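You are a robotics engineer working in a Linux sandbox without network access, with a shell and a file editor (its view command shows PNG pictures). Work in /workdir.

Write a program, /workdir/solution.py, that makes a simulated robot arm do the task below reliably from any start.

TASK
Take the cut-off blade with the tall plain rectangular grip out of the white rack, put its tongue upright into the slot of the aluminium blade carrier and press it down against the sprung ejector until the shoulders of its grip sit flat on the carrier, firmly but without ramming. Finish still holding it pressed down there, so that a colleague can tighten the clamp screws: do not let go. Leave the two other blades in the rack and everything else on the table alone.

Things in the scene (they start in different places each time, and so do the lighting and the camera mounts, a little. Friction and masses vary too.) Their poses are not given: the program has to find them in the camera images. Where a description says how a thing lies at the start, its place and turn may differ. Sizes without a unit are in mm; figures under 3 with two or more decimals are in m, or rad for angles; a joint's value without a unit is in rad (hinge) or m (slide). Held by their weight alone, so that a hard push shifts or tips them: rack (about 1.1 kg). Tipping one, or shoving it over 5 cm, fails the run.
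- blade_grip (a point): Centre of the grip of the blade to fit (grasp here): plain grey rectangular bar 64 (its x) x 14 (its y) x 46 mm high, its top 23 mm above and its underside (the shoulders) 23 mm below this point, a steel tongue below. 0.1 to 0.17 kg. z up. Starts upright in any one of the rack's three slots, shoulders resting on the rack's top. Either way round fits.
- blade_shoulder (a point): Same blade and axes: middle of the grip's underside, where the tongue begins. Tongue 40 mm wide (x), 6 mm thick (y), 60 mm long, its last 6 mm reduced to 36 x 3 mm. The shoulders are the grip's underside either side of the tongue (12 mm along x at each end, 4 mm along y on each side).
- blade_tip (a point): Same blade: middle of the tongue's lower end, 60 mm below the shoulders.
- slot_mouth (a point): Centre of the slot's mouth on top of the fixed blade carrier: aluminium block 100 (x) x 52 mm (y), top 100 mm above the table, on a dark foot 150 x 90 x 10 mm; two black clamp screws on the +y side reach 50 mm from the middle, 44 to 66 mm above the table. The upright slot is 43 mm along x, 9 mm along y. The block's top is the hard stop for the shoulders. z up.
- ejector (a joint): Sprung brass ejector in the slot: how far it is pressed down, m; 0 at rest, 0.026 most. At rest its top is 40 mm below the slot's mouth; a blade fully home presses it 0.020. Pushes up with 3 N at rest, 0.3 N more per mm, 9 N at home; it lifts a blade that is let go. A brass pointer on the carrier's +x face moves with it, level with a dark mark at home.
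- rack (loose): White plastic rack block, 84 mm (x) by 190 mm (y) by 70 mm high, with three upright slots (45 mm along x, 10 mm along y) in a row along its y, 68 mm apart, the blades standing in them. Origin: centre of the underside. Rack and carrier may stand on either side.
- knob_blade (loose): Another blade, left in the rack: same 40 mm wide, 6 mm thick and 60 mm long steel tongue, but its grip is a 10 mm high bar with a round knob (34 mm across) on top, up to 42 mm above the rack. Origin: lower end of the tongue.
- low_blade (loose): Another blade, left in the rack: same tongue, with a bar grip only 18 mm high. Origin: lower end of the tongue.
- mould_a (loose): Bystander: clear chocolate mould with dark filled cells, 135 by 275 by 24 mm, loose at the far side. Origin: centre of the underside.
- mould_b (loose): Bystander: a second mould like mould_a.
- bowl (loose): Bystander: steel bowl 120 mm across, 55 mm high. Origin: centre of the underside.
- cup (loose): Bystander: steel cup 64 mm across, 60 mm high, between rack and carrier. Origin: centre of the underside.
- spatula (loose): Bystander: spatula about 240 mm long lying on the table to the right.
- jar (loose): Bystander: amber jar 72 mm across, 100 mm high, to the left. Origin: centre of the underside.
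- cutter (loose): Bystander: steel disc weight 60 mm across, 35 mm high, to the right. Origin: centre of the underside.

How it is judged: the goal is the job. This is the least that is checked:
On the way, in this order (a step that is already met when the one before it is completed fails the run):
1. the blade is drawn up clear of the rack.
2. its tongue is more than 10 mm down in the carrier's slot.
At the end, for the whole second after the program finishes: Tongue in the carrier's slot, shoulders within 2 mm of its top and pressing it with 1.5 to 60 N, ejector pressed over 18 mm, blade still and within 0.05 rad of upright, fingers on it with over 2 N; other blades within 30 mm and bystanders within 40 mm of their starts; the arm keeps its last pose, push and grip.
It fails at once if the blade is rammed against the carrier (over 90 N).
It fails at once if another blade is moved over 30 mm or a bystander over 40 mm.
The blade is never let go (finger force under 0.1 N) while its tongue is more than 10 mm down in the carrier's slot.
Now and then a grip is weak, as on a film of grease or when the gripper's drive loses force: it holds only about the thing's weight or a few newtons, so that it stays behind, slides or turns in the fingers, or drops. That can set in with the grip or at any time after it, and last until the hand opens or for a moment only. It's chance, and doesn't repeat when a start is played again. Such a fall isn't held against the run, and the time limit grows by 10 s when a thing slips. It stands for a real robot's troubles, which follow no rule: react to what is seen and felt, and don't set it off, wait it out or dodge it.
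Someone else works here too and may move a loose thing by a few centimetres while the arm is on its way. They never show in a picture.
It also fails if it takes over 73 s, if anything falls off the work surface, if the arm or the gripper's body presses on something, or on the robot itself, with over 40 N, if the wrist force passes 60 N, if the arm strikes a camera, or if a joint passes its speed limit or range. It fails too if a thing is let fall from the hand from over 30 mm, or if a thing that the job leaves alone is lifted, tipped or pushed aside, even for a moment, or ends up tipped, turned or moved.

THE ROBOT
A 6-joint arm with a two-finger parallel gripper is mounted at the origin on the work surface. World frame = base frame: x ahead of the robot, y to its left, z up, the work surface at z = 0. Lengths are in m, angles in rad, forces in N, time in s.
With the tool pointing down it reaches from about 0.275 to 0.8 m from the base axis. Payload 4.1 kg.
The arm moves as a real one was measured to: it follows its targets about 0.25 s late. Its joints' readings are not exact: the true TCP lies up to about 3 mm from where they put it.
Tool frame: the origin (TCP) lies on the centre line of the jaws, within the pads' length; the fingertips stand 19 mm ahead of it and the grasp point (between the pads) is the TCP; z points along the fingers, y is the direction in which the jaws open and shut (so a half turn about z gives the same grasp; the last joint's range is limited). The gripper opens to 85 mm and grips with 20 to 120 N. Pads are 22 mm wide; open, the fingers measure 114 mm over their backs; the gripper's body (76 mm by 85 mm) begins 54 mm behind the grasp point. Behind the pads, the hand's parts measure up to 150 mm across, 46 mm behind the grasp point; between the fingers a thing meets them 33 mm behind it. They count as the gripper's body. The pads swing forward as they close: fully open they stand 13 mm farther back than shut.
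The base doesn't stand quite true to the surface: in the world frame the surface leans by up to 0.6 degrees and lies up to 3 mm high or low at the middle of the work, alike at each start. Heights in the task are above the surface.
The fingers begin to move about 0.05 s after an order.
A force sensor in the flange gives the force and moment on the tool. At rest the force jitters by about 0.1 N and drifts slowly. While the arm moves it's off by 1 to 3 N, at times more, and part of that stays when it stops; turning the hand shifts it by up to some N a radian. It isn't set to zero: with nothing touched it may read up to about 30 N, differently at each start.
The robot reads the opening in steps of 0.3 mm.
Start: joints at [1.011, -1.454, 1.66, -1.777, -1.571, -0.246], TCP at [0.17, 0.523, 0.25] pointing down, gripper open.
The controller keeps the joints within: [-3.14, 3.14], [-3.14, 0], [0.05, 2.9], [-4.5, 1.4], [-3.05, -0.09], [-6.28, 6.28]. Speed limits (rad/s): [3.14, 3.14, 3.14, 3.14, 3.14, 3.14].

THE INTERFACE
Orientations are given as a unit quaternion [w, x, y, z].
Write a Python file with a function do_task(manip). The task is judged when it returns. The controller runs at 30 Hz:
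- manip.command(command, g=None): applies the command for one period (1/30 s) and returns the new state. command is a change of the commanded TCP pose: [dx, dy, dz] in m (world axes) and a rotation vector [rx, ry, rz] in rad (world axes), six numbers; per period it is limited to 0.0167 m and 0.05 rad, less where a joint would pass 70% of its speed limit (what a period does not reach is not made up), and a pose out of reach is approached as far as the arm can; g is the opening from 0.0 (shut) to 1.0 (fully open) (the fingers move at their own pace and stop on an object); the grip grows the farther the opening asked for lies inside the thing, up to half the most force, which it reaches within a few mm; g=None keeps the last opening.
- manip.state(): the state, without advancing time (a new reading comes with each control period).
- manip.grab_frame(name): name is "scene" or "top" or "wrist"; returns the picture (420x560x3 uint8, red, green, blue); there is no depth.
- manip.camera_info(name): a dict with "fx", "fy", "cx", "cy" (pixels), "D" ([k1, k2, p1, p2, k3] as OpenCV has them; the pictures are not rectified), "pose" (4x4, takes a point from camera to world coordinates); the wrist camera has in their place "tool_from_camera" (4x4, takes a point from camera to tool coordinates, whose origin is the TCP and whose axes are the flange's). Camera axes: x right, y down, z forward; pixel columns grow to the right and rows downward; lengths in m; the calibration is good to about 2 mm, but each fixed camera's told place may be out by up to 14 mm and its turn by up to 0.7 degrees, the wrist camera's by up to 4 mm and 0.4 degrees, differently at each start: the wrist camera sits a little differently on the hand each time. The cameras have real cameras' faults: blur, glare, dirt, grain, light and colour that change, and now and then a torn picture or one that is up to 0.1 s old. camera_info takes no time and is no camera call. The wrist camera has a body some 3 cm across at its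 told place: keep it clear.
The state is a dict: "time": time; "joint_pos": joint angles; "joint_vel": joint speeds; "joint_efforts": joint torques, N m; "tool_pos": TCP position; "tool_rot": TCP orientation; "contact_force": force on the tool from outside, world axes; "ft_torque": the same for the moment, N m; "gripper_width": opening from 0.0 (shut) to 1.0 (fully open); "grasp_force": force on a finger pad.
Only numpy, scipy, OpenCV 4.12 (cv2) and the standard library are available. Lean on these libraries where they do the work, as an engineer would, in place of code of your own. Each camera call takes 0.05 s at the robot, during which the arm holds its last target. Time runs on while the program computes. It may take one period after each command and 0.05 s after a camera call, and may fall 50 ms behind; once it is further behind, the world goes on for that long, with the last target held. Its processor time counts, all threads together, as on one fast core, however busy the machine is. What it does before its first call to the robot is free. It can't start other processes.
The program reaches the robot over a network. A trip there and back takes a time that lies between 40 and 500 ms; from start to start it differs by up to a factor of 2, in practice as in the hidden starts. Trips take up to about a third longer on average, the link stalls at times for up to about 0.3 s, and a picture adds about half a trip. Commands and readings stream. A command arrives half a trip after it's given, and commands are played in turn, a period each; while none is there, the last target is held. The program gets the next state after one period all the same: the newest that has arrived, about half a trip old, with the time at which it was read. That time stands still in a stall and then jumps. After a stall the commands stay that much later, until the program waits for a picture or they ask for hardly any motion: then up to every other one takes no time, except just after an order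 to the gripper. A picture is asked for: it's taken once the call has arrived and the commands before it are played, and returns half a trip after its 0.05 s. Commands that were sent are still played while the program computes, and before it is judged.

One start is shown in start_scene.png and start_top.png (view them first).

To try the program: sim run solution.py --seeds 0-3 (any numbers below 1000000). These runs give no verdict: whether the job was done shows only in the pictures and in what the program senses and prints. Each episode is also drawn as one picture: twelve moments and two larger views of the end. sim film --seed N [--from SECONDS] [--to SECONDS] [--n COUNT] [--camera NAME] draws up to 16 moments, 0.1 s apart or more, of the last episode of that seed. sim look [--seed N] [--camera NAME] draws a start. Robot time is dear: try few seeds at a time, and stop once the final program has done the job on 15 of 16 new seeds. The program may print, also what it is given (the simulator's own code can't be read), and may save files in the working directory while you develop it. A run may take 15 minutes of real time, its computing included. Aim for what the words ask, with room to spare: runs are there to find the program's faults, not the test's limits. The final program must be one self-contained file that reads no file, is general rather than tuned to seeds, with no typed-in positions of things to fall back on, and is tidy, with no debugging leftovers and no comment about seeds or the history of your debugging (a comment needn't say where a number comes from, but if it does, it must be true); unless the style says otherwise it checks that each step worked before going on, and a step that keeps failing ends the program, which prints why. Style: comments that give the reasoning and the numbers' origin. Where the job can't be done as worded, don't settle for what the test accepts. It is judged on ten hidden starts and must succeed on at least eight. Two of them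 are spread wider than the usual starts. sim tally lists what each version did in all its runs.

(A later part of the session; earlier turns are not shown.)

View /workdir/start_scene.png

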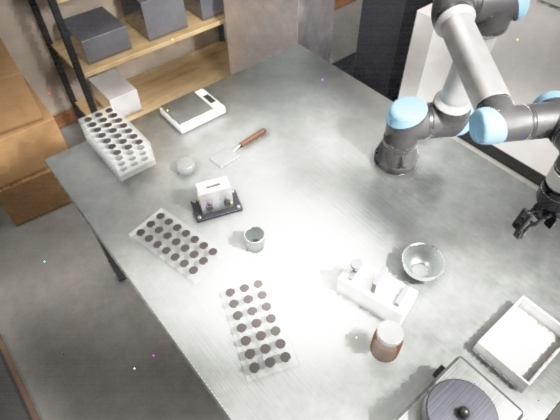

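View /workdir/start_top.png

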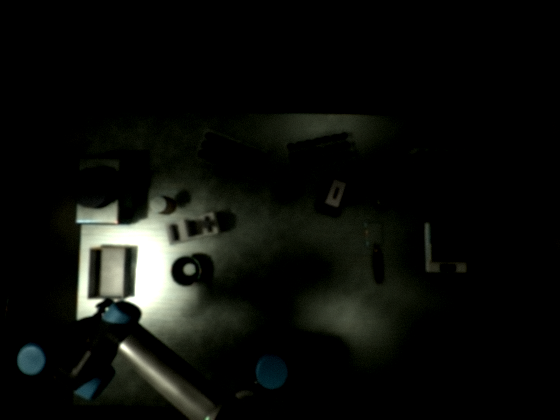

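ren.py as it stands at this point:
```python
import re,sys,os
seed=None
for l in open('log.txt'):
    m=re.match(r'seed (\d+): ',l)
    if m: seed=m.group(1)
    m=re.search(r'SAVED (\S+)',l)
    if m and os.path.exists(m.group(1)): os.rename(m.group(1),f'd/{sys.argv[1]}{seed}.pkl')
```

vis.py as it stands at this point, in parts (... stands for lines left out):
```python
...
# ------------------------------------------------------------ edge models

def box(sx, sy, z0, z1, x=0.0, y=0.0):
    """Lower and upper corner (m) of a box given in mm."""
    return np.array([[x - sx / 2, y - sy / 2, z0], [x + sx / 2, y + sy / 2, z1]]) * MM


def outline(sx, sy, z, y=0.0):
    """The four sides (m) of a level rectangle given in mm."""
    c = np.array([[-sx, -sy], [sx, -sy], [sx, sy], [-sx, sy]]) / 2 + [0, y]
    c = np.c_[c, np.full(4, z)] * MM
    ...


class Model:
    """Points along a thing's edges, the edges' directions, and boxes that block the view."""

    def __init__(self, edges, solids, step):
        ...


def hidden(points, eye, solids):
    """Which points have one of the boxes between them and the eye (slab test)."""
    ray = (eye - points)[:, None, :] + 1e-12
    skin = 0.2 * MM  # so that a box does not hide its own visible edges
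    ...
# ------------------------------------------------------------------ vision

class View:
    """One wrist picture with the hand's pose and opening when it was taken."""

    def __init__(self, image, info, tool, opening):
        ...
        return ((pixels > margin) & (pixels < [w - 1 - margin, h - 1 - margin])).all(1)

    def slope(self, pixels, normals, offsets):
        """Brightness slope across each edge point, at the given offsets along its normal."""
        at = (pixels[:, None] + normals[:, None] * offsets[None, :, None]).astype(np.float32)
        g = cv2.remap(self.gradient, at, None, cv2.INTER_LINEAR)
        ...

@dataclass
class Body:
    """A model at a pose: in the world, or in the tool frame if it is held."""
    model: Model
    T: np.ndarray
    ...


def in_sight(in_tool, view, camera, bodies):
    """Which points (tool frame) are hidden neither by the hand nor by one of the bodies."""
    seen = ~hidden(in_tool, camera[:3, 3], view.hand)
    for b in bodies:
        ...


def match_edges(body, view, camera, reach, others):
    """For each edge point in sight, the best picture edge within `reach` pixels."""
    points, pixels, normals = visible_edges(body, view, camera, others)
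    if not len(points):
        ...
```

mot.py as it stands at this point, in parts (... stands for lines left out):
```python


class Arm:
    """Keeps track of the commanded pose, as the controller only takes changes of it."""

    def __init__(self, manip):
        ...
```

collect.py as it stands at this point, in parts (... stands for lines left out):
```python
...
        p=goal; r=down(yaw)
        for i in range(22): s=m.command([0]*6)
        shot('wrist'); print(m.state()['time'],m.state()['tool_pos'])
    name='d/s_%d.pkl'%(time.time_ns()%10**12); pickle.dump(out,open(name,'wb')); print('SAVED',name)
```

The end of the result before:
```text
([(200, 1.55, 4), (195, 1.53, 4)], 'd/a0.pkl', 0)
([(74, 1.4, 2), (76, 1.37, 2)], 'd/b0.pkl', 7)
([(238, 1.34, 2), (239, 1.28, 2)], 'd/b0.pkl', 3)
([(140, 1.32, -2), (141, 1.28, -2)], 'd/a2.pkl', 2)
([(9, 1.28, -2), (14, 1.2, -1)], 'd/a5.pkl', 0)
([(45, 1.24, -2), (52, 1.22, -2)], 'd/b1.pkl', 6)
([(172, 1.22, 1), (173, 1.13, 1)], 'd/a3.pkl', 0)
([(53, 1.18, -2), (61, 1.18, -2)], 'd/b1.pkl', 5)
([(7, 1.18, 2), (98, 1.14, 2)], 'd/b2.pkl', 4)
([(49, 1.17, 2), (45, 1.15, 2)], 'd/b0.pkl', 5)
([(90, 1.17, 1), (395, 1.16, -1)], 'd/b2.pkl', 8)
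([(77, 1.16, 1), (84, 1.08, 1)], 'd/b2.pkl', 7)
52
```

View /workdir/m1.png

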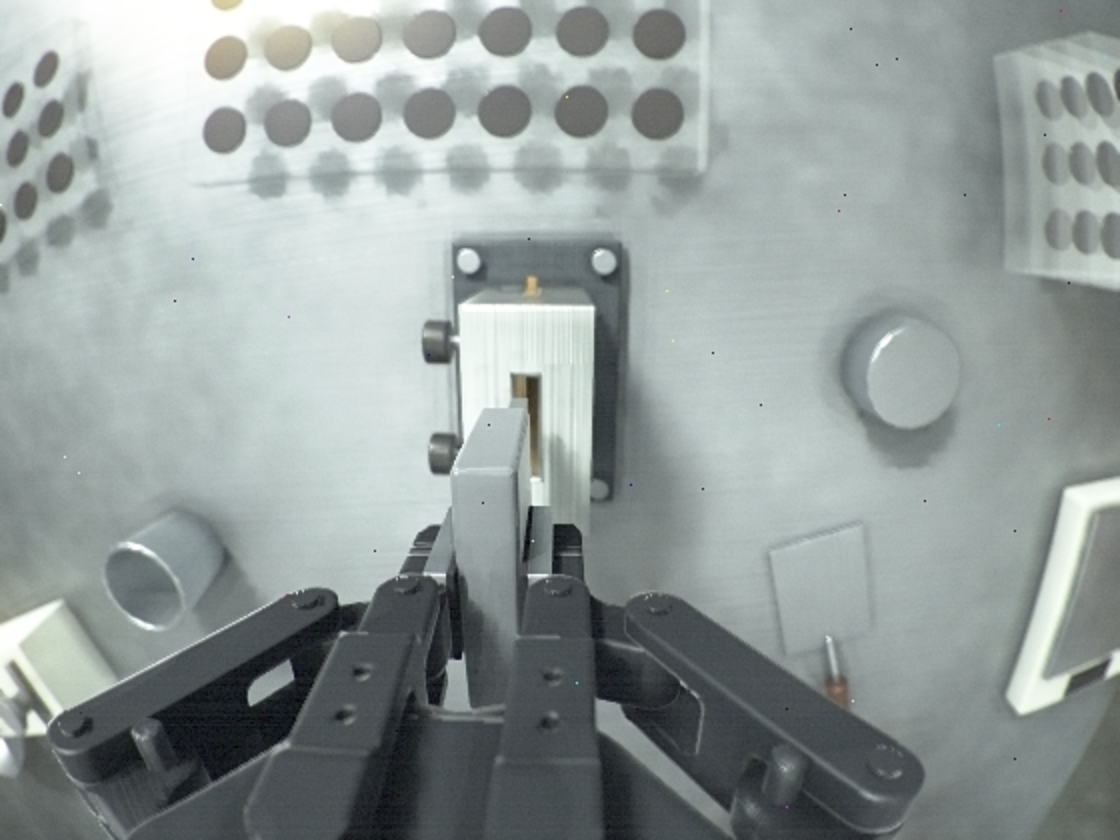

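```bash
cd /workdir; cat > solution.py <<'E'
"""Take the tall-gripped blade from the rack, seat it in the carrier and hold it pressed down.

Everything is found with the wrist camera, by fitting the edges of box models (sizes from the
task) to its pictures. The slot leaves only 1.5 mm each side of the tongue, less than the errors
of the arm (3 mm) and of the camera's mount (4 mm), so the last alignment measures the held blade
and the slot in one and the same picture, where those errors cancel. Contact is made by feel.
"""
import itertools
from dataclasses import dataclass

import cv2
import numpy as np
from numpy.linalg import inv, norm
from scipy import fft
from scipy.optimize import approx_fprime
from scipy.spatial.transform import Rotation

cv2.setNumThreads(1)  # all threads' time counts, so more of them gain nothing
MM = 1e-3


class Failed(Exception):
    """A step keeps failing: the program ends."""


class Retry(Exception):
    """This attempt went wrong in a way that a fresh grasp can mend."""


# ---------------------------------------------------------------- geometry

def pose(xyz=(0, 0, 0), rotvec=(0, 0, 0)):
    T = np.eye(4)
    T[:3, :3] = cv2.Rodrigues(np.array(rotvec, float))[0]
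    T[:3, 3] = xyz
    return T


def shift(x=0.0, y=0.0, z=0.0):
    return pose((x, y, z))


def turn(yaw):
    return pose(rotvec=(0, 0, yaw))


def rotvec_of(T):
    return Rotation.from_matrix(T[:3, :3]).as_rotvec()


def yaw_of(T):
    return np.arctan2(T[1, 0], T[0, 0])


def apply(T, points):
    return points @ T[:3, :3].T + T[:3, 3]


def difference(goal, start):
    """Translation and rotation vector, in world axes, that lead from start to goal."""
    return np.r_[goal[:3, 3] - start[:3, 3], rotvec_of(goal @ inv(start))]


DOWN = pose(rotvec=(np.pi, 0, 0))  # tool z down, tool x along the x of the thing below


def over(T, x=0.0, y=0.0, z=0.0, yaw=0.0):
    """Tool pose, pointing straight down, at an offset from a thing that stands at T."""
    return pose(T[:3, 3], (0, 0, yaw_of(T) + yaw)) @ shift(x, y, z) @ DOWN


# ------------------------------------------------------------- edge models

def box(sx, sy, z0, z1, y=0.0):
    """Lower and upper corner (m) of a box given in mm."""
    return np.array([[-sx / 2, y - sy / 2, z0], [sx / 2, y + sy / 2, z1]]) * MM


def ring(corners):
    return list(zip(corners * MM, np.roll(corners, -1, axis=0) * MM))


def outline(sx, sy, z, y=0.0):
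    """The four sides (m) of a level rectangle given in mm."""
    return ring(np.array([(a * sx / 2, y + b * sy / 2, z) for a, b in ((-1, -1), (1, -1), (1, 1), (-1, 1))]))


def circle(diameter, z):
    a = np.linspace(0, 2 * np.pi, 24, endpoint=False)
    return ring(np.c_[np.cos(a) * diameter / 2, np.sin(a) * diameter / 2, np.full(len(a), z)])


def box_edges(sx, sy, z0, z1):
    low, high = outline(sx, sy, z0), outline(sx, sy, z1)
    return low + high + [(a[0], b[0]) for a, b in zip(low, high)]


class Model:
    """Points along a thing's edges, the edges' directions, and boxes that block the view."""

    def __init__(self, edges, solids, step):
        points, tangents = [], []
        for a, b in edges:
            n = max(1, round(norm(b - a) / step))
            points.append(a + np.outer((np.arange(n) + 0.5) / n, b - a))
            tangents.append(np.tile((b - a) / norm(b - a), (n, 1)))
        self.points, self.tangents = np.vstack(points), np.vstack(tangents)
        self.solids = np.array(solids)


def solid_model(boxes, step, edges=(), solids=()):
    return Model([e for b in boxes for e in box_edges(*b)] + list(edges),
                 [box(*b) for b in boxes] + list(solids), step)


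def rounded(sx, sy, z0, z1):
    """The pictures show rounded edges, which appear some 0.3 mm inside the nominal box."""
    return sx - 0.6, sy - 0.6, z0 + 0.3, z1 - 0.3


# Origins: the carrier's at its slot's mouth, the rack's in the middle of its top, a blade's at
# its shoulders. A blade that is home in either therefore has the same pose as the slot.
CARRIER_TOP, RACK_TOP = 100 * MM, 70 * MM
TONGUE = 60 * MM
SLOT_YS = (-68, 0, 68)
MOUTH = 2 * outline(45.4, 11.4, 0)  # 43 x 9 plus the chamfer seen in the pictures; counted twice
FOOTPRINTS = [e for y in SLOT_YS for e in outline(64, 14, 0, y)]
CARRIER = solid_model([(99.4, 51.4, -90, 0)], 4 * MM, outline(149.4, 89.4, -90.3) + MOUTH,
                      [box(149.4, 89.4, -100, -90.3)])
RACK = solid_model([rounded(84, 190, -70, 0)], 5 * MM)
BLADE = solid_model([rounded(64, 14, 0, 46)], 2 * MM)
LOW_BLADE = solid_model([rounded(64, 14, 0, 18)], 2 * MM)
KNOB_BLADE = solid_model([rounded(64, 14, 0, 10)], 2 * MM, circle(34, 42),
                         [box(30, 16, 20, 42), box(16, 30, 20, 42)])
BLADES = (BLADE, LOW_BLADE, KNOB_BLADE)
WHOLE_BLADE = solid_model([rounded(64, 14, 0, 46), (40, 6, -54, 0)], 1 * MM)

# Outlines by height above the table, for the first rough search.
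CARRIER_PLAN = [(CARRIER_TOP, outline(100, 52, 0) + MOUTH), (10 * MM, outline(150, 90, 0))]
RACK_PLAN = [(RACK_TOP, outline(84, 190, 0) + FOOTPRINTS), (0.0, outline(84, 190, 0))]


def hand_solids(opening):
    """Boxes round the pads, links and body as the wrist camera sees them, in the tool frame."""
    gap = opening / MM / 2 + 1
    fingers = [b for side in (-1, 1) for b in (box(26, 20, -30, 21, side * (gap + 10)),
                                               box(42, 60, -86, -30, side * (gap + 31)))]
    return np.array(fingers + [box(76, 86, -130, -85)])


@dataclass
class Body:
    """A model at a pose: in the world, or in the tool frame if it is held."""
    model: Model
    T: np.ndarray
    held: bool = False

    def in_tool(self, view):
        return self.T if self.held else inv(view.tool) @ self.T

    def at(self, T):
        return Body(self.model, T, self.held)


# ------------------------------------------------------------------ vision

EDGE = 0.02  # brightness slope (share of the brightness per pixel) that counts as half an edge


class View:
    """One wrist picture with the hand's pose and opening when it was taken."""

    def __init__(self, image, info, tool, opening):
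        self.info, self.tool, self.hand = info, tool, hand_solids(opening)
        grey = cv2.cvtColor(image, cv2.COLOR_RGB2GRAY).astype(np.float32)
        self.grey = cv2.GaussianBlur(grey, (0, 0), 0.7)
        # Slopes are taken relative to the local brightness, so exposure hardly matters;
        # the offset keeps the grain in black areas from counting. Scharr's gain is 32.
        level = cv2.GaussianBlur(grey, (0, 0), 6) + 25
        slopes = [cv2.Scharr(self.grey, -1, 1, 0), cv2.Scharr(self.grey, -1, 0, 1)]
        self.gradient = np.dstack(slopes) / (32 * level[..., None])

    def project(self, points):
        """Pixels of points in the camera frame (this lens has radial distortion only)."""
        c = self.info
        k1, k2, _, _, k3 = c["D"]
        xy = points[:, :2] / np.maximum(points[:, 2:], MM)
        r2 = (xy ** 2).sum(1, keepdims=True)
        return xy * (1 + r2 * (k1 + r2 * (k2 + r2 * k3))) * [c["fx"], c["fy"]] + [c["cx"], c["cy"]]

    def inside(self, pixels):
        return ((pixels > 4) & (pixels < np.array(self.grey.shape[::-1]) - 5)).all(1)

    def slope(self, pixels, normals, offsets):
        """Brightness slope across each edge point, at the given offsets along its normal."""
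        at = (pixels[:, None] + normals[:, None] * offsets[None, :, None]).astype(np.float32)
        g = cv2.remap(self.gradient, at, None, cv2.INTER_LINEAR)
        across = np.abs((g * normals[:, None]).sum(2))
        along = np.abs(g[..., 0] * normals[:, 1:] - g[..., 1] * normals[:, :1])
        return np.maximum(across - 0.5 * along, 0)  # edges that run another way don't count


def hidden(points, eye, solids):
    """Which points have one of the boxes between them and the eye (slab test)."""
    ray = (eye - points)[:, None, :] + 1e-12
    skin = 0.05 * MM  # so that a box does not hide its own visible edges
    a = (solids[:, 0] + skin - points[:, None]) / ray
    b = (solids[:, 1] - skin - points[:, None]) / ray
    enter, leave = np.minimum(a, b).max(2), np.maximum(a, b).min(2)
    return ((enter < leave) & (leave > 0) & (enter < 1)).any(1)


def in_sight(points, view, camera, bodies):
    """Which points (tool frame) are hidden neither by the hand nor by one of the bodies."""
    seen = ~hidden(points, camera[:3, 3], view.hand)
    for body in bodies:
        back = inv(body.in_tool(view))
        seen &= ~hidden(apply(back, points), apply(back, camera[:3, 3]), body.model.solids)
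    return seen


def visible_edges(body, view, camera, others):
    """The body's edge points in sight: model points, pixels, normals in the picture, weights."""
    T, model = body.in_tool(view), body.model
    to_camera = inv(camera) @ T
    pixels = view.project(apply(to_camera, model.points))
    along = view.project(apply(to_camera, model.points + MM * model.tangents)) - pixels
    length = norm(along, axis=1) + 1e-9
    weights = length / length.max()  # a foreshortened edge covers fewer pixels
    seen = in_sight(apply(T, model.points), view, camera, (body, *others))
    seen &= view.inside(pixels) & (weights > 0.1)
    normals = along[seen, ::-1] * [1, -1] / length[seen, None]
    return model.points[seen], pixels[seen], normals, weights[seen]


def support(body, view, camera, others=(), slack=0.7):
    """0 to 1: how much of the body's edges the picture shows, to within `slack` pixels."""
    points, pixels, normals, weights = visible_edges(body, view, camera, others)
    if len(points) < 20:
        return 0.0
    s = view.slope(pixels, normals, np.array([-slack - 1.3, -slack, 0, slack, slack + 1.3]))
    on = s[:, 1:4].max(1)
    peaked = on > np.maximum(s[:, 0], s[:, 4])
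    return float(np.average(peaked * on ** 2 / (on ** 2 + EDGE ** 2), weights=weights))


def match_edges(body, view, camera, reach, others):
    """For each edge point in sight, the best picture edge within `reach` pixels."""
    points, pixels, normals, weights = visible_edges(body, view, camera, others)
    if not len(points):
        return points, pixels, normals, weights
    offsets = np.arange(-reach - 1.0, reach + 2)
    s = view.slope(pixels, normals, offsets)
    left, mid, right = s[:, :-2], s[:, 1:-1], s[:, 2:]
    nearness = np.exp(-0.5 * (offsets[1:-1] / reach) ** 2)
    merit = (mid >= left) * (mid > right) * mid / (mid + 2 * EDGE) * nearness
    best = np.arange(len(s)), merit.argmax(1)
    left, mid, right = left[best], mid[best], right[best]
    vertex = np.clip(0.5 * (right - left) / np.maximum(2 * mid - left - right, 1e-9), -0.5, 0.5)
    found = pixels + normals * (offsets[best[1] + 1] + vertex)[:, None]
    return points, found, normals, weights * (merit[best] > 0) * mid ** 2 / (mid ** 2 + EDGE ** 2)


def fit_with_camera(body, views, camera, sigma, reaches, others=()):
    """Move the body, and the camera on the hand, onto the pictures' edges.

    sigma: the expected error along and about the body's own axes, then the camera's; 0 holds
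    an axis still. reaches: the search width in pixels for each round.
    """
    sigma = np.array(sigma, float)
    free = sigma > 0

    def poses(u):
        d = np.zeros(12)
        d[free] = u * sigma[free]
        return body.at(body.T @ pose(d[:3], d[3:6])), camera @ pose(d[6:9], d[9:])

    def errors(u, matches):
        moved, cam = poses(u)
        return np.concatenate([
            ((v.project(apply(inv(cam) @ moved.in_tool(v), points)) - found) * normals).sum(1)
            for v, (points, found, normals, _) in zip(views, matches)])

    u = np.zeros(free.sum())
    for reach in reaches:
        moved, cam = poses(u)
        matches = [match_edges(moved, v, cam, reach, others) for v in views]
        weights = np.concatenate([m[3] for m in matches])
        if len(weights) < 20:
            break
        # Over a few pixels the errors are linear in the pose, so one Jacobian serves the round.
        # Cauchy weights shed shadows and glints; the identity is the pull towards the start.
        J, e, step = approx_fprime(u, errors, 1e-4, matches), errors(u, matches), np.zeros(len(u))
        for _ in range(8):
            w = 0.6 * weights / (1 + ((e + J @ step) / max(0.6, reach / 3)) ** 2)
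            step = -np.linalg.solve((J.T * w) @ J + np.eye(len(u)), J.T @ (w * e) + u)
        u = u + step
    return poses(u)


def fit(body, view, camera, sigma, reaches=(4, 2, 2), others=()):
    return fit_with_camera(body, [view], camera, [*sigma] + 6 * [0], reaches, others)[0]


# Expected errors (x, y, z, and about them) for the fits.
ON_TABLE = (0.01, 0.01, 0.003, 0, 0, 0.1)       # the table lies up to 3 mm high or low
NEARLY_KNOWN = (0.002, 0.002, 0.001, 0, 0, 0.01)
IN_SLOT = (0.002, 0.002, 0.0005, 0, 0, 0.03)    # a blade has 2 to 2.5 mm of play in the rack
IN_HAND = (0.002, 0.002, 0.002, 0, 0.015, 0)    # the flat pads fix its roll and yaw


def candidates(view, camera, plan, centre, half, count):
    """Likely poses of a thing in a window (centre, half sizes) of the table.

    The picture is laid flat at each height of the plan, and its edge directions (as doubled
    angles, so that dark-to-light and light-to-dark agree) are correlated with the outlines there.
    Both things look alike after a half turn, so half a circle of yaws is enough.
    """
    cell, yaws = 3 * MM, np.radians(np.arange(-90, 90, 5))
    shape = [fft.next_fast_len(int(2 * (h + 0.1) / cell)) for h in half]
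    X, Y = np.meshgrid(*[c + (np.arange(n) - n // 2) * cell for c, n in zip(centre, shape)], indexing="ij")
    layers = []
    for z, edges in plan:
        world = np.c_[X.ravel(), Y.ravel(), np.full(X.size, z)]
        pixels = view.project(apply(inv(view.tool @ camera), world))
        flat = np.log(25 + cv2.remap(view.grey, pixels.reshape(*shape, 2).astype(np.float32), None,
                                     cv2.INTER_LINEAR, borderMode=cv2.BORDER_REPLICATE))
        g = (cv2.Sobel(flat, -1, 0, 1) + 1j * cv2.Sobel(flat, -1, 1, 0)) / 8
        field = g ** 2 / (np.abs(g) ** 2 + (1.5 * EDGE) ** 2) * view.inside(pixels).reshape(shape)
        layers.append((fft.fft2(field.astype(np.complex64)), Model(edges, [], cell)))
    scores = []
    for yaw in yaws:
        total = 0
        for spectrum, model in layers:
            p, t = apply(turn(yaw), model.points), apply(turn(yaw), model.tangents)
            kernel = np.zeros(shape, np.complex64)
            np.add.at(kernel, tuple(np.round(p[:, :2] / cell).astype(int).T), -(t[:, 0] + 1j * t[:, 1]) ** 2)
            total = total + spectrum * fft.fft2(kernel).conj()
        scores.append(fft.ifft2(total).real)
    best, best_yaw = np.max(scores, 0), yaws[np.argmax(scores, 0)]
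    peak = best == cv2.dilate(best, np.ones((5, 5), np.uint8))
    peak &= (np.abs(X - centre[0]) < half[0]) & (np.abs(Y - centre[1]) < half[1])
    found = np.c_[X[peak], Y[peak], best_yaw[peak]][np.argsort(-best[peak])[:count]]
    return [pose((x, y, plan[0][0]), (0, 0, yaw)) for x, y, yaw in found]


def best_of(rated):
    """The (score, thing) with the highest score."""
    return max(rated, key=lambda r: r[0], default=(0.0, None))


def find_carrier(view, camera, centre, half):
    fits = [fit(Body(CARRIER, T), view, camera, ON_TABLE)
            for T in candidates(view, camera, CARRIER_PLAN, centre, half, 4)]
    return best_of((support(b, view, camera), b) for b in fits)


def slots_of(rack):
    return [rack.T @ shift(y=y * MM) for y in SLOT_YS]


def arrangements(table):
    """Ways to put the three blades (rows) in the slots (columns): (score, slots), best first."""
    return sorted(((table[range(3), p].mean(), p) for p in itertools.permutations(range(3))), reverse=True)


def brightness(body, points, view, camera, others=()):
    """Grey values at those of the body's points (mm) that are in sight."""
    in_tool = apply(body.in_tool(view), np.array(points) * MM)
    pixels = view.project(apply(inv(camera), in_tool))
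    seen = in_sight(in_tool, view, camera, others) & view.inside(pixels)
    return view.grey[tuple(np.round(pixels[seen, ::-1]).astype(int).T)]


def rate_rack(rack, view, camera):
    """0 to 1. The outline alone also fits shadows and moulds, so blades and whiteness count too."""
    slots = slots_of(rack)
    table = np.array([[support(Body(m, T), view, camera, slack=1.5) for T in slots] for m in BLADES])
    blade_score, order = arrangements(table)[0]
    blades = [Body(m, slots[i]) for m, i in zip(BLADES, order)]
    top = [(x, y, 0) for x in range(-36, 37, 12) for y in (-88, -48, -34, -20, 20, 34, 48, 88)]
    white = brightness(rack, top, view, camera, blades)
    grey = brightness(rack, [(x, y, 8) for x in range(-24, 25, 8) for y in SLOT_YS], view, camera)
    whiter = np.mean(white[:, None] > 1.04 * grey) if len(white) and len(grey) else 0.0
    return (support(rack, view, camera, blades) + blade_score + whiter) / 3


def find_rack(view, camera, centre, half):
    def fitted(T):
        rack = fit(Body(RACK, T), view, camera, ON_TABLE, (4, 2))
        return rate_rack(rack, view, camera), rack

    score, rack = best_of(map(fitted, candidates(view, camera, RACK_PLAN, centre, half, 8)))
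    if rack is None:
        return score, rack
    # The long sides lock on readily but the many parallel cross edges mislead: try it slid along.
    slid = [fitted(rack.T @ shift(y=y * MM)) for y in (-30, -20, -10, 10, 20, 30)]
    return best_of([(score, rack)] + slid)


def tall_blade(rack, view, camera):
    """The blade to take, and by how much its slot beats the next best in support."""
    fits = [[fit(Body(m, T), view, camera, IN_SLOT, (3, 2)) for T in slots_of(rack)] for m in BLADES]
    ranked = arrangements(np.array([[support(b, view, camera) for b in row] for row in fits]))
    score, order = ranked[0]
    rival = next(s for s, p in ranked if p[0] != order[0])
    return score - rival, fits[0][order[0]], [fits[i][order[i]] for i in (1, 2)]


def find_held(held, view, camera):
    """The blade between the pads, where it can only slide or turn about the jaws' axis."""
    def fitted(body):
        body = fit(body, view, camera, IN_HAND)
        return support(body, view, camera), body

    slipped = [held.at(pose(rotvec=(0, pitch, 0)) @ shift(z=z * MM) @ held.T)
               for z in range(-18, 25, 3) for pitch in np.radians(np.arange(-24, 25, 4))]
    slipped.sort(key=lambda b: -support(b, view, camera, slack=1.5))
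    score, body = fitted(held)
    other_score, other = best_of(map(fitted, slipped[:4]))
    # A slip is the rarer explanation, so it has to fit clearly better.
    return (other_score, other) if other_score > score + 0.05 else (score, body)


# ------------------------------------------------------------------ motion

RATE = 30
FULL_OPENING = 85 * MM


class Arm:
    """Keeps track of the commanded pose, as the controller only takes changes of it."""

    def __init__(self, manip):
        self.manip = manip
        self.state = manip.state()
        self.target = self.tool
        self.info = manip.camera_info("wrist")
        self.bias = np.zeros(3)

    @property
    def tool(self):
        T = shift(*self.state["tool_pos"])
        T[:3, :3] = Rotation.from_quat(self.state["tool_rot"], scalar_first=True).as_matrix()
        return T

    @property
    def opening(self):
        return self.state["gripper_width"] * FULL_OPENING

    @property
    def force(self):
        return self.state["contact_force"] - self.bias

    def step(self, T=None, opening=None):
        T = self.target if T is None else T
        g = None if opening is None else opening / FULL_OPENING
        self.state = self.manip.command(difference(T, self.target), g)
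        self.target = T

    def mean_force(self, periods):
        readings = []
        for _ in range(periods):
            self.step()
            readings.append(self.force)
        return np.mean(readings, 0)

    def tare(self):
        self.bias = self.bias + self.mean_force(4)

    def move(self, goal, speed=0.4, stop=None):
        """Straight move on a cosine profile, whose peak speed is pi/2 times its mean.

        The peaks stay under the controller's limits (0.5 m/s, 1.5 rad/s), so nothing is cut off;
        the square root holds the acceleration to 1 m/s^2. False if `stop` cut the move short.
        """
        start = self.target
        d = difference(goal, start)
        length, angle = norm(d[:3]), norm(d[3:])
        n = 1 + int(RATE * max(np.pi / 2 * length / speed, np.pi / 2 * angle / 1.3, 2.2 * np.sqrt(length)))
        for s in (1 - np.cos(np.pi * np.arange(1, n + 1) / n)) / 2:
            if stop and stop():
                return False
            T = pose(rotvec=s * d[3:]) @ start
            T[:3, 3] = start[:3, 3] + s * d[:3]
            self.step(T)
        return True

    def feel(self, goal, speed, lead, stop):
        """Slide straight to the goal, unturned, until `stop` says so; True if the goal is reached.

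        Contact is stiff (9 N per mm that the target lies beyond it, as measured) and is felt up
        to 0.7 s late. So the target never leads the last reported position by more than `lead`:
        that bounds the force whatever the link does.
        """
        line = goal[:3, 3] - self.target[:3, 3]
        left = norm(line)
        direction = line / max(left, 1e-9)
        for _ in range(int(RATE * (3 + 3 * left / speed))):
            if stop():
                return False
            ahead = (self.target[:3, 3] - self.state["tool_pos"]) @ direction
            if left < 1e-6 and ahead < lead / 2:
                return True
            advance = np.clip(lead - ahead, 0, min(left, speed / RATE))
            left -= advance
            self.step(shift(*direction * advance) @ self.target)
        return False

    def give_way(self):
        """Take back the part of the descent that the arm has not made yet."""
        self.step(shift(z=np.clip(self.tool[2, 3] - self.target[2, 3], 0, 15 * MM)) @ self.target)

    def settle(self):
        """Wait for the arm to arrive; one that is held off by a contact gets its time only."""
        for _ in range(RATE * 3 // 2):
            d = difference(self.target, self.tool)
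            if norm(d[:3]) < 0.6 * MM and norm(d[3:]) < 0.003:
                return
            self.step()
        if norm(d[:3]) > 8 * MM or norm(d[3:]) > 0.03:
            self.target = self.tool  # too far off for a contact: the controller cut the move short

    def look(self):
        image = self.manip.grab_frame("wrist")
        self.state = self.manip.state()
        return View(image, self.info, self.tool, self.opening)

    def look_from(self, goal):
        self.move(goal)
        self.settle()
        return self.look()


def within_reach(T):
    """The pose moved radially into the arm's ring (0.275 to 0.8 m), with a margin."""
    radius = norm(T[:2, 3])
    return shift(*T[:2, 3] * (np.clip(radius, 0.30, 0.76) / radius - 1)) @ T


# ----------------------------------------------------------------- the job

# From the first of these the wrist camera sees the arm's whole reach ahead of the base; the
# others give a second chance under another glare.
LOOKOUTS = [shift(0.51, y, z) @ DOWN for y, z in ((0, 0.43), (0.2, 0.36), (-0.2, 0.36))]
TABLE = (0.55, 0.0), (0.29, 0.5)
NEARBY = (0.09, 0.09)      # half size of the window in which a thing is sought again
OPEN = 44 * MM             # 15 mm each side of the grip; the fingers' backs miss the knob by 14 mm
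HOLD = 30 * MM             # TCP above the shoulders: the fingertips stay 11 mm off rack and carrier
ABOVE_GRIP = 80 * MM       # TCP above the shoulders with the fingertips 15 mm over the grip's top
CARRY = 0.200              # shoulders' height under way: the tip is 28 mm above the knob, the tallest thing
HOVER = TONGUE + 8 * MM    # shoulders above a slot for the last look
EJECTOR_TRAVEL = 20 * MM
PRESS = 24.0               # N: 9 go into the ejector, 15 into the shoulders
BLOCKED = 7.0              # N: well above the sensor's 3 N error in motion
SAFE_LEAD = 4 * MM         # at most 36 N against a hard stop
# Shifts (mm) to try if the tongue catches; the slot takes it within 1.5 mm of its centre.
NUDGES = [(0, 0), (-2, 0), (2, 0), (0, 2), (0, -2), (-2, 2), (2, 2), (-2, -2), (2, -2)]


class Job:
    def __init__(self, manip):
        self.arm = Arm(manip)
        self.camera = np.array(self.arm.info["tool_from_camera"])
        self.surveys = []
        self.carrier = self.rack = self.slot = self.held = None
        self.neighbours = []

    def say(self, text):
        print(f"{self.arm.state['time']:5.1f} s  {text}")

    # -- finding things

    def sightings(self, find):
        """Best guesses from one lookout after another, with the picture each came from."""
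        for i, lookout in enumerate(LOOKOUTS):
            if i == len(self.surveys):
                self.surveys.append(self.arm.look_from(lookout))
            score, body = find(self.surveys[i], self.camera, *TABLE)
            if score > 0.4:
                yield body, self.surveys[i]

    def measure_carrier(self):
        """Find the carrier and, since it is fixed, calibrate the camera's mount on it.

        With the hand turned, a mount error turns along while the carrier does not, so two close
        views a quarter turn apart tell them apart; the far view pins the camera's tilt.
        """
        mount = 3 * [0.0025] + 3 * [0.005]  # told to within 4 mm and 0.4 degrees
        for carrier, survey in self.sightings(find_carrier):
            views = [self.arm.look_from(within_reach(over(carrier.T, x=-0.05, z=0.09, yaw=yaw)))
                     for yaw in (0.7, -0.7)]
            carrier, camera = fit_with_camera(
                carrier, views + [survey], self.camera,
                [0.01, 0.01, 0.003, 0.005, 0.005, 0.1] + mount, (8, 8, 5, 4, 3, 2, 2))
            scores = [support(carrier, v, camera) for v in views]
            self.say(f"carrier at {np.round(carrier.T[:3, 3], 4)}, support {np.round(scores, 2)}")
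            if min(scores) > 0.45:
                self.carrier, self.camera = carrier, camera
                return
        raise Failed("the carrier was not found")

    def read_rack(self, rack):
        """Look at the rack aslant, where the grips' heights show, and pick out the tall one."""
        inward = -np.sign(rack.T[1, 3]) or 1.0
        for side in (inward, -inward):
            view = self.arm.look_from(within_reach(over(rack.T, x=-0.03, y=side * 0.12, z=0.14)))
            score, found = find_rack(view, self.camera, rack.T[:2, 3], NEARBY)
            if score < 0.55:
                continue
            rack = found
            margin, blade, self.neighbours = tall_blade(rack, view, self.camera)
            self.say(f"rack at {np.round(rack.T[:3, 3], 4)}, score {score:.2f}, blade margin {margin:.2f}")
            if margin > 0.05:
                self.rack = fit(rack, view, self.camera, NEARLY_KNOWN, (2, 2), [blade, *self.neighbours])
                self.slot = int(np.argmin([norm(T[:3, 3] - blade.T[:3, 3]) for T in slots_of(rack)]))
                return blade
        return None

    def find_blade(self):
        blade = self.rack and self.read_rack(self.rack)
        if blade:
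            return blade
        for rack, _ in self.sightings(find_rack):
            blade = self.read_rack(rack)
            if blade:
                return blade
        raise Failed("the tall blade was not found in the rack")

    def confirm_blade(self, blade, view):
        """The standing blade measured afresh, or None if it is not there or not the tall one."""
        blade = fit(blade, view, self.camera, IN_SLOT, (6, 4, 2, 2))
        low = fit(Body(LOW_BLADE, blade.T), view, self.camera, IN_SLOT)
        score, low_score = support(blade, view, self.camera), support(low, view, self.camera)
        self.say(f"blade at {np.round(blade.T[:3, 3], 4)}, support {score:.2f} (as the low one {low_score:.2f})")
        return blade if score > 0.4 and score > low_score - 0.1 else None

    # -- grasping

    def gripping(self):
        """Whether the fingers are on something about 14 mm thick."""
        return 9 * MM < self.arm.opening < 18 * MM

    def grip_failing(self):
        """A sound grip reads 60 N."""
        return not self.gripping() or self.arm.state["grasp_force"] < 20

    def open_hand(self):
        self.arm.step(opening=OPEN)
        for _ in range(RATE):
            if self.arm.opening > OPEN - 5 * MM:
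                break
            self.arm.step()
        self.held = None

    def rise_to(self, height):
        self.arm.move(shift(z=max(0.0, height - self.arm.target[2, 3])) @ self.arm.target, 0.2)

    def grasp(self, blade):
        """Close on a standing blade. Someone may move the rack, so look again at each stage."""
        arm = self.arm
        blade = self.confirm_blade(blade, arm.look_from(over(blade.T, z=ABOVE_GRIP)))
        if not blade:
            raise Retry("the blade is not where it was seen")
        arm.tare()
        if not arm.move(over(blade.T, z=HOLD), 0.07, lambda: arm.force[2] > BLOCKED):
            arm.give_way()
            raise Retry("the fingers met something on the way down")
        arm.settle()
        blade = self.confirm_blade(blade, arm.look())
        if not blade:
            raise Retry("the blade is not between the fingers")
        arm.move(over(blade.T, z=HOLD))
        arm.step(opening=0.0)
        for _ in range(RATE * 3 // 2):
            if arm.state["grasp_force"] > 45:
                break
            arm.step()
        arm.mean_force(4)
        if self.grip_failing():
            self.open_hand()
            raise Retry("the fingers did not take a firm hold")
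        self.held = Body(WHOLE_BLADE, inv(arm.target) @ blade.T, held=True)
        self.held = fit(self.held, arm.look(), self.camera, IN_HAND)

    def check_hold(self):
        """Measure the blade in the hand. Returns the picture and whether the blade has slipped."""
        for _ in range(2):  # a picture may be spoilt
            if not self.gripping():
                break
            view = self.arm.look()
            score, held = find_held(self.held, view, self.camera)
            d = difference(held.T, self.held.T)
            self.say(f"in hand at {np.round(held.T[:3, 3] / MM, 1)} mm, "
                     f"turned {np.degrees(rotvec_of(held.T @ DOWN)[1]):.1f} deg, support {score:.2f}")
            if score > 0.35:
                self.held = held
                # The measurement repeats to about 1 mm and 1 degree.
                return view, norm(d[:3]) > 3 * MM or norm(d[3:]) > 0.05
        raise Retry("the blade is no longer seen in the hand")

    def holding_at(self, T, height):
        """Tool pose that puts the held blade upright with its shoulders `height` above T."""
        return T @ shift(z=height) @ inv(self.held.T)

    def draw(self):
        """Lift the blade out, checking the grip while the rack's slot would still catch it."""
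        arm = self.arm
        start = arm.target
        lifted = arm.move(shift(z=35 * MM) @ start, 0.08, self.grip_failing)
        arm.settle()
        if not lifted or self.grip_failing() or self.check_hold()[1]:
            if self.gripping():
                self.lower_and_release(slots_of(self.rack)[self.slot])
            raise Retry("the grip slipped while drawing the blade")
        self.rise_to(CARRY + self.held.T[2, 3])

    # -- slots

    def hover_over(self, T):
        """Carry the blade to just above a slot."""
        self.rise_to(CARRY + self.held.T[2, 3])
        high = self.holding_at(T, max(HOVER, CARRY - T[2, 3]))
        if self.arm.move(high, 0.35, lambda: not self.gripping()):
            self.arm.move(self.holding_at(T, HOVER + 4 * MM), 0.15)
        self.arm.settle()

    def enter(self, slot):
        """Feel the tongue's full section (it starts 6 mm up) past the mouth. True if it went in."""
        arm = self.arm
        arm.move(self.holding_at(slot, HOVER - 4 * MM))
        arm.settle()
        arm.tare()
        if arm.feel(self.holding_at(slot, TONGUE - 14 * MM), 0.012, SAFE_LEAD, lambda: arm.force[2] > BLOCKED):
            return True
        self.say(f"the tongue caught, force {np.round(arm.force, 1)} N")
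        arm.give_way()
        arm.move(self.holding_at(slot, HOVER))
        arm.settle()
        return False

    def enter_carrier(self):
        for nudge in NUDGES:
            view, slipped = self.check_hold()
            if slipped:
                self.arm.move(self.holding_at(self.carrier.T, HOVER))
                self.arm.settle()
                view, _ = self.check_hold()
            carrier = fit(self.carrier, view, self.camera, NEARLY_KNOWN, others=[self.held])
            score = support(carrier, view, self.camera, [self.held])
            self.say(f"carrier at {np.round(carrier.T[:3, 3], 4)}, support {score:.2f}")
            slot = (carrier if score > 0.4 else self.carrier).T @ shift(*np.array(nudge) * MM)
            if self.enter(slot):
                return slot
        raise Failed("the tongue does not go into the carrier's slot")

    def press(self, slot):
        """Press the entered blade home and check that it is."""
        arm = self.arm
        arm.feel(self.holding_at(slot, EJECTOR_TRAVEL + 2 * MM), 0.03, 9 * MM, lambda: arm.force[2] > BLOCKED)
        for _ in range(3):
            # The fingertips, 19 mm ahead of the TCP, must stay off the carrier.
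            if self.held.T[2, 3] < 23 * MM:
                raise Retry("the blade has slid too far into the hand to be pressed home")
            arm.feel(self.holding_at(slot, 5 * MM), 0.012, SAFE_LEAD + MM, lambda: arm.force[2] > 16)
            # Slowly now: the force goes on rising for 0.35 s after it is read, 6 N at this speed.
            arm.feel(self.holding_at(slot, -7 * MM), 0.003, SAFE_LEAD, lambda: arm.force[2] > PRESS - 8)
            force = self.trim_force()
            view, slipped = self.check_hold()
            carrier = fit(self.carrier, view, self.camera, NEARLY_KNOWN, others=[self.held])
            seat = inv(carrier.T) @ view.tool @ self.held.T
            self.say(f"pressing with {np.round(arm.force, 1)} N, shoulders at {np.round(seat[:3, 3] / MM, 1)} mm")
            if force > PRESS - 6 and arm.force[2] > PRESS - 6 and seat[2, 3] < 4 * MM and not self.grip_failing():
                return
        raise Retry("the blade does not stay pressed home")

    def trim_force(self):
        """Bring the push to PRESS in small steps, letting each take effect."""
        for _ in range(3):
            self.arm.mean_force(9)
            force = self.arm.mean_force(3)[2]
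            if abs(force - PRESS) < 3 or force < 11:  # under 11 N it is not on the hard stop
                break
            self.arm.step(shift(z=np.clip((force - PRESS) / 10, -1, 1) * MM) @ self.arm.target)
        return force

    def lower_and_release(self, slot):
        """Set the entered blade down in the rack. From 4 mm it drops the rest harmlessly."""
        height = max(4 * MM, 23 * MM - self.held.T[2, 3])  # fingertips off the rack
        goal = shift(z=self.holding_at(slot, height)[2, 3] - self.arm.target[2, 3]) @ self.arm.target
        if not self.arm.feel(goal, 0.04, 12 * MM, lambda: self.arm.force[2] > BLOCKED):
            self.arm.give_way()
        self.arm.settle()
        self.open_hand()

    def put_back(self):
        """Return the blade to the rack: it may not be let go in the carrier, yet needs a new grip."""
        self.rise_to(CARRY + HOLD)
        self.arm.settle()
        self.check_hold()
        self.hover_over(slots_of(self.rack)[self.slot])
        for nudge in NUDGES[:5]:
            view, _ = self.check_hold()
            self.rack = fit(self.rack, view, self.camera, ON_TABLE, (8, 4, 2, 2), [self.held, *self.neighbours])
            slot = slots_of(self.rack)[self.slot] @ shift(*np.array(nudge) * MM)
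            if self.enter(slot):
                self.lower_and_release(slot)
                return
        raise Failed("the blade does not go back into the rack")

    def run(self):
        self.arm.step(opening=OPEN)
        self.measure_carrier()
        for _ in range(5):
            try:
                if self.held and self.gripping():
                    self.put_back()
                self.open_hand()
                self.rise_to(CARRIER_TOP + ABOVE_GRIP)
                self.grasp(self.find_blade())
                self.draw()
                self.hover_over(self.carrier.T)
                self.press(self.enter_carrier())
                return
            except Retry as reason:
                self.say(f"trying again: {reason}")
        raise Failed("five attempts went wrong")


def do_task(manip):
    job = Job(manip)
    try:
        job.run()
        job.say("the blade is home and held pressed down")
    except Failed as reason:
        job.say(f"giving up: {reason}")
E
cat > hook.py <<'E'

import pickle, time
_do=do_task
def do_task(m):
    rec={'views':[],'log':[]}
    class W:
        def __getattr__(s,k): return getattr(m,k)
        def command(s,c,g=None):
            st=m.command(c,g); rec['log'].append((st,np.array(c))); return st
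        def grab_frame(s,n):
            im=m.grab_frame(n); rec['views'].append((n,im,m.camera_info(n),m.state())); return im
    try: _do(W())
    finally:
        name='d/s_%d.pkl'%(time.time_ns()%10**12); pickle.dump(rec,open(name,'wb')); print('SAVED',name)
E
cat > go.sh <<'E'
cat solution.py $3 hook.py > dev.py; sim run dev.py --seeds $1 > log.txt; python3 ren.py $2; cp log.txt log_$2_$1.txt; grep -v -e SAVED -e printed: log.txt
E
bash go.sh 0-3 c
```

```text
seed 0: ran (37.14 s, 1.47 s of it while the program computed)
  peaks (forces smoothed over 0.04 s; joint_speed as a share of its limit): {'wrist_N': 38.07, 'joint_speed': 0.43}
      8.4 s  carrier at [0.5064 0.2865 0.1001], support [0.68 0.85]
     11.6 s  rack at [ 0.4671 -0.3295  0.0754], score 0.82, blade margin 0.14
     13.6 s  blade at [ 0.4429 -0.3945  0.0751], support 0.77 (as the low one 0.67)
     15.6 s  blade at [ 0.4428 -0.3947  0.075 ], support 0.63 (as the low one 0.45)
     17.9 s  in hand at [-1.3  0.8 31.6] mm, turned -0.2 deg, support 0.68
     23.3 s  in hand at [-1.   0.6 32.5] mm, turned 0.7 deg, support 0.65
     23.3 s  carrier at [0.5066 0.2865 0.1002], support 0.73
     35.4 s  in hand at [-0.7  0.9 31.5] mm, turned 0.8 deg, support 0.56
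     35.4 s  pressing with [-9.9 -2.8 20.3] N, shoulders at [ 1.   0.5 -3.6] mm
     35.4 s  the blade is home and held pressed down
seed 1: ran (43.11 s, 1.52 s of it while the program computed)
  peaks (forces smoothed over 0.04 s; joint_speed as a share of its limit): {'wrist_N': 39.71, 'joint_speed': 0.41}
      8.4 s  carrier at [ 0.6078 -0.2358  0.1044], support [0.74 0.77]
     11.0 s  rack at [0.3942 0.2459 0.0691], score 0.85, blade margin 0.26
     12.8 s  blade at [0.3906 0.2467 0.069 ], support 0.73 (as the low one 0.45)
     14.8 s  blade at [0.3898 0.2465 0.069 ], support 0.76 (as the low one 0.55)
     18.3 s  trying again: the grip slipped while drawing the blade
     20.6 s  rack at [0.3942 0.2459 0.0686], score 0.86, blade margin 0.26
     22.5 s  blade at [0.3894 0.2477 0.0686], support 0.63 (as the low one 0.50)
     24.5 s  blade at [0.3891 0.2476 0.0686], support 0.63 (as the low one 0.47)
     26.7 s  in hand at [ 0.1 -0.6 30.5] mm, turned 0.5 deg, support 0.69
     31.2 s  in hand at [ 0.4 -0.8 29.7] mm, turned 0.6 deg, support 0.64
     31.2 s  carrier at [ 0.6089 -0.2357  0.1042], support 0.81
     41.5 s  in hand at [ 0.4 -0.8 30. ] mm, turned 0.7 deg, support 0.60
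     41.5 s  pressing with [-10.    3.9  21.8] N, shoulders at [ 0.7 -1.  -1. ] mm
     41.5 s  the blade is home and held pressed down
seed 2: stopped at 83.00 s: out of time (83.0 s, 4.44 s of it while the program computed)
  peaks (forces smoothed over 0.04 s; joint_speed as a share of its limit): {'wrist_N': 31.5, 'joint_speed': 0.51}
      8.5 s  carrier at [0.4431 0.1169 0.0974], support [0.81 0.89]
     11.2 s  rack at [ 0.4265 -0.3058  0.0748], score 0.80, blade margin 0.11
     13.2 s  blade at [ 0.4258 -0.3057  0.0745], support 0.77 (as the low one 0.64)
     15.1 s  blade at [ 0.4266 -0.306   0.0743], support 0.62 (as the low one 0.46)
     17.0 s  trying again: the grip slipped while drawing the blade
     19.4 s  rack at [ 0.4272 -0.3028  0.074 ], score 0.72, blade margin 0.13
     21.3 s  blade at [ 0.426  -0.3055  0.0737], support 0.79 (as the low one 0.60)
     23.2 s  blade at [ 0.4253 -0.3052  0.0737], support 0.63 (as the low one 0.47)
     25.6 s  in hand at [-1.1 -0.1 30.5] mm, turned -0.7 deg, support 0.53
     29.8 s  in hand at [ 0.3  0.1 29.5] mm, turned 0.2 deg, support 0.60
     29.8 s  carrier at [0.443  0.1174 0.0976], support 0.71
     38.3 s  in hand at [ 0.7  0.5 27.6] mm, turned -0.0 deg, support 0.62
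     38.3 s  pressing with [-1.9  0.7 20.4] N, shoulders at [1.5 1.  4.5] mm
     39.5 s  in hand at [ 1.   0.6 26.4] mm, turned -0.2 deg, support 0.64
     39.5 s  pressing with [-6.9  0.3 28.5] N, shoulders at [1.9 0.9 5.7] mm
     41.2 s  in hand at [ 1.2  0.7 26. ] mm, turned -0.3 deg, support 0.62
     41.2 s  pressing with [-5.7  0.5 25.9] N, shoulders at [1.9 0.8 6.2] mm
     41.2 s  trying again: the blade does not stay pressed home
     43.2 s  in hand at [ 1.5  0.6 26.4] mm, turned 0.2 deg, support 0.65
     46.9 s  in hand at [ 1.2  0.4 27.1] mm, turned 0.1 deg, support 0.69
     54.5 s  rack at [ 0.4267 -0.3052  0.0751], score 0.81, blade margin 0.08
     56.5 s  blade at [ 0.4258 -0.3053  0.0748], support 0.77 (as the low one 0.58)
     58.4 s  blade at [ 0.4266 -0.3055  0.0746], support 0.62 (as the low one 0.45)
     60.7 s  in hand at [-1.4  0.4 28.5] mm, turned -1.0 deg, support 0.57
     64.8 s  in hand at [-0.3  0.5 28.4] mm, turned 0.1 deg, support 0.61
     64.8 s  carrier at [0.4428 0.1169 0.0978], support 0.70
     72.4 s  in hand at [-0.2  0.6 27.2] mm, turned -0.2 deg, support 0.62
     72.4 s  pressing with [-1.4  0.7 19.6] N, shoulders at [1.1 0.5 5.8] mm
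     74.1 s  in hand at [-0.1  0.7 26.7] mm, turned -0.4 deg, support 0.63
     74.1 s  pressing with [-3.2  0.4 22.7] N, shoulders at [1.1 0.5 6.3] mm
     74.9 s  in hand at [-0.   0.7 26.5] mm, turned -0.4 deg, support 0.63
     74.9 s  pressing with [-3.   0.4 22.6] N, shoulders at [1.2 0.4 6.5] mm
     74.9 s  trying again: the blade does not stay pressed home
     76.8 s  in hand at [ 0.2  0.6 27.4] mm, turned 0.2 deg, support 0.68
     80.5 s  in hand at [ 0.8  1.  25.1] mm, turned -0.3 deg, support 0.69
seed 3: ran (64.27 s, 3.58 s of it while the program computed)
  peaks (forces smoothed over 0.04 s; joint_speed as a share of its limit): {'wrist_N': 31.99, 'joint_speed': 0.44}
      8.4 s  carrier at [ 0.4191 -0.1489  0.1013], support [0.72 0.74]
     10.9 s  rack at [0.5514 0.227  0.0699], score 0.77, blade margin 0.16
     12.7 s  blade at [0.5545 0.1592 0.0697], support 0.69 (as the low one 0.42)
     14.6 s  blade at [0.5543 0.159  0.0697], support 0.79 (as the low one 0.54)
     17.1 s  in hand at [-0.5  0.4 29.4] mm, turned -0.5 deg, support 0.69
     20.9 s  in hand at [ 0.5  0.6 28.3] mm, turned 0.0 deg, support 0.76
     20.9 s  carrier at [ 0.4185 -0.1483  0.1012], support 0.70
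     28.8 s  in hand at [ 0.6  0.7 27.6] mm, turned -0.2 deg, support 0.76
     28.8 s  pressing with [ 0.5  0.1 18.6] N, shoulders at [ 1.4 -0.3  4.2] mm
     30.6 s  in hand at [ 0.7  0.8 27.3] mm, turned -0.2 deg, support 0.76
     30.6 s  pressing with [-0.6  0.4 21.3] N, shoulders at [ 1.6 -0.4  4.4] mm
     32.0 s  in hand at [ 0.6  0.7 27.5] mm, turned -0.2 deg, support 0.75
     32.0 s  pressing with [-3.3  2.6 27.4] N, shoulders at [ 1.5 -0.3  4.3] mm
     32.0 s  trying again: the blade does not stay pressed home
     33.9 s  in hand at [ 0.7  0.5 28.5] mm, turned 0.2 deg, support 0.77
     37.2 s  in hand at [ 0.5  0.5 28.6] mm, turned 0.1 deg, support 0.75
     44.4 s  rack at [0.5513 0.2268 0.07  ], score 0.76, blade margin 0.18
     46.2 s  blade at [0.5554 0.1596 0.0698], support 0.70 (as the low one 0.52)
     48.1 s  blade at [0.5547 0.1594 0.0698], support 0.79 (as the low one 0.52)
     50.4 s  in hand at [-0.5  0.3 30. ] mm, turned -1.6 deg, support 0.64
     54.3 s  in hand at [ 0.   0.6 29. ] mm, turned -1.3 deg, support 0.74
     54.3 s  carrier at [ 0.419  -0.1484  0.1014], support 0.70
     62.6 s  in hand at [-0.5  0.6 28.4] mm, turned -1.0 deg, support 0.71
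     62.6 s  pressing with [-1.2  1.4 23. ] N, shoulders at [ 1.2 -0.3  3.4] mm
     62.6 s  the blade is home and held pressed down
seed 0 drawn, picture: /workdir/pics/film_16_0.png
seed 1 drawn, picture: /workdir/pics/film_16_1.png
seed 2 drawn, picture: /workdir/pics/film_16_2.png
seed 3 drawn, picture: /workdir/pics/film_16_3.png
4 run
```

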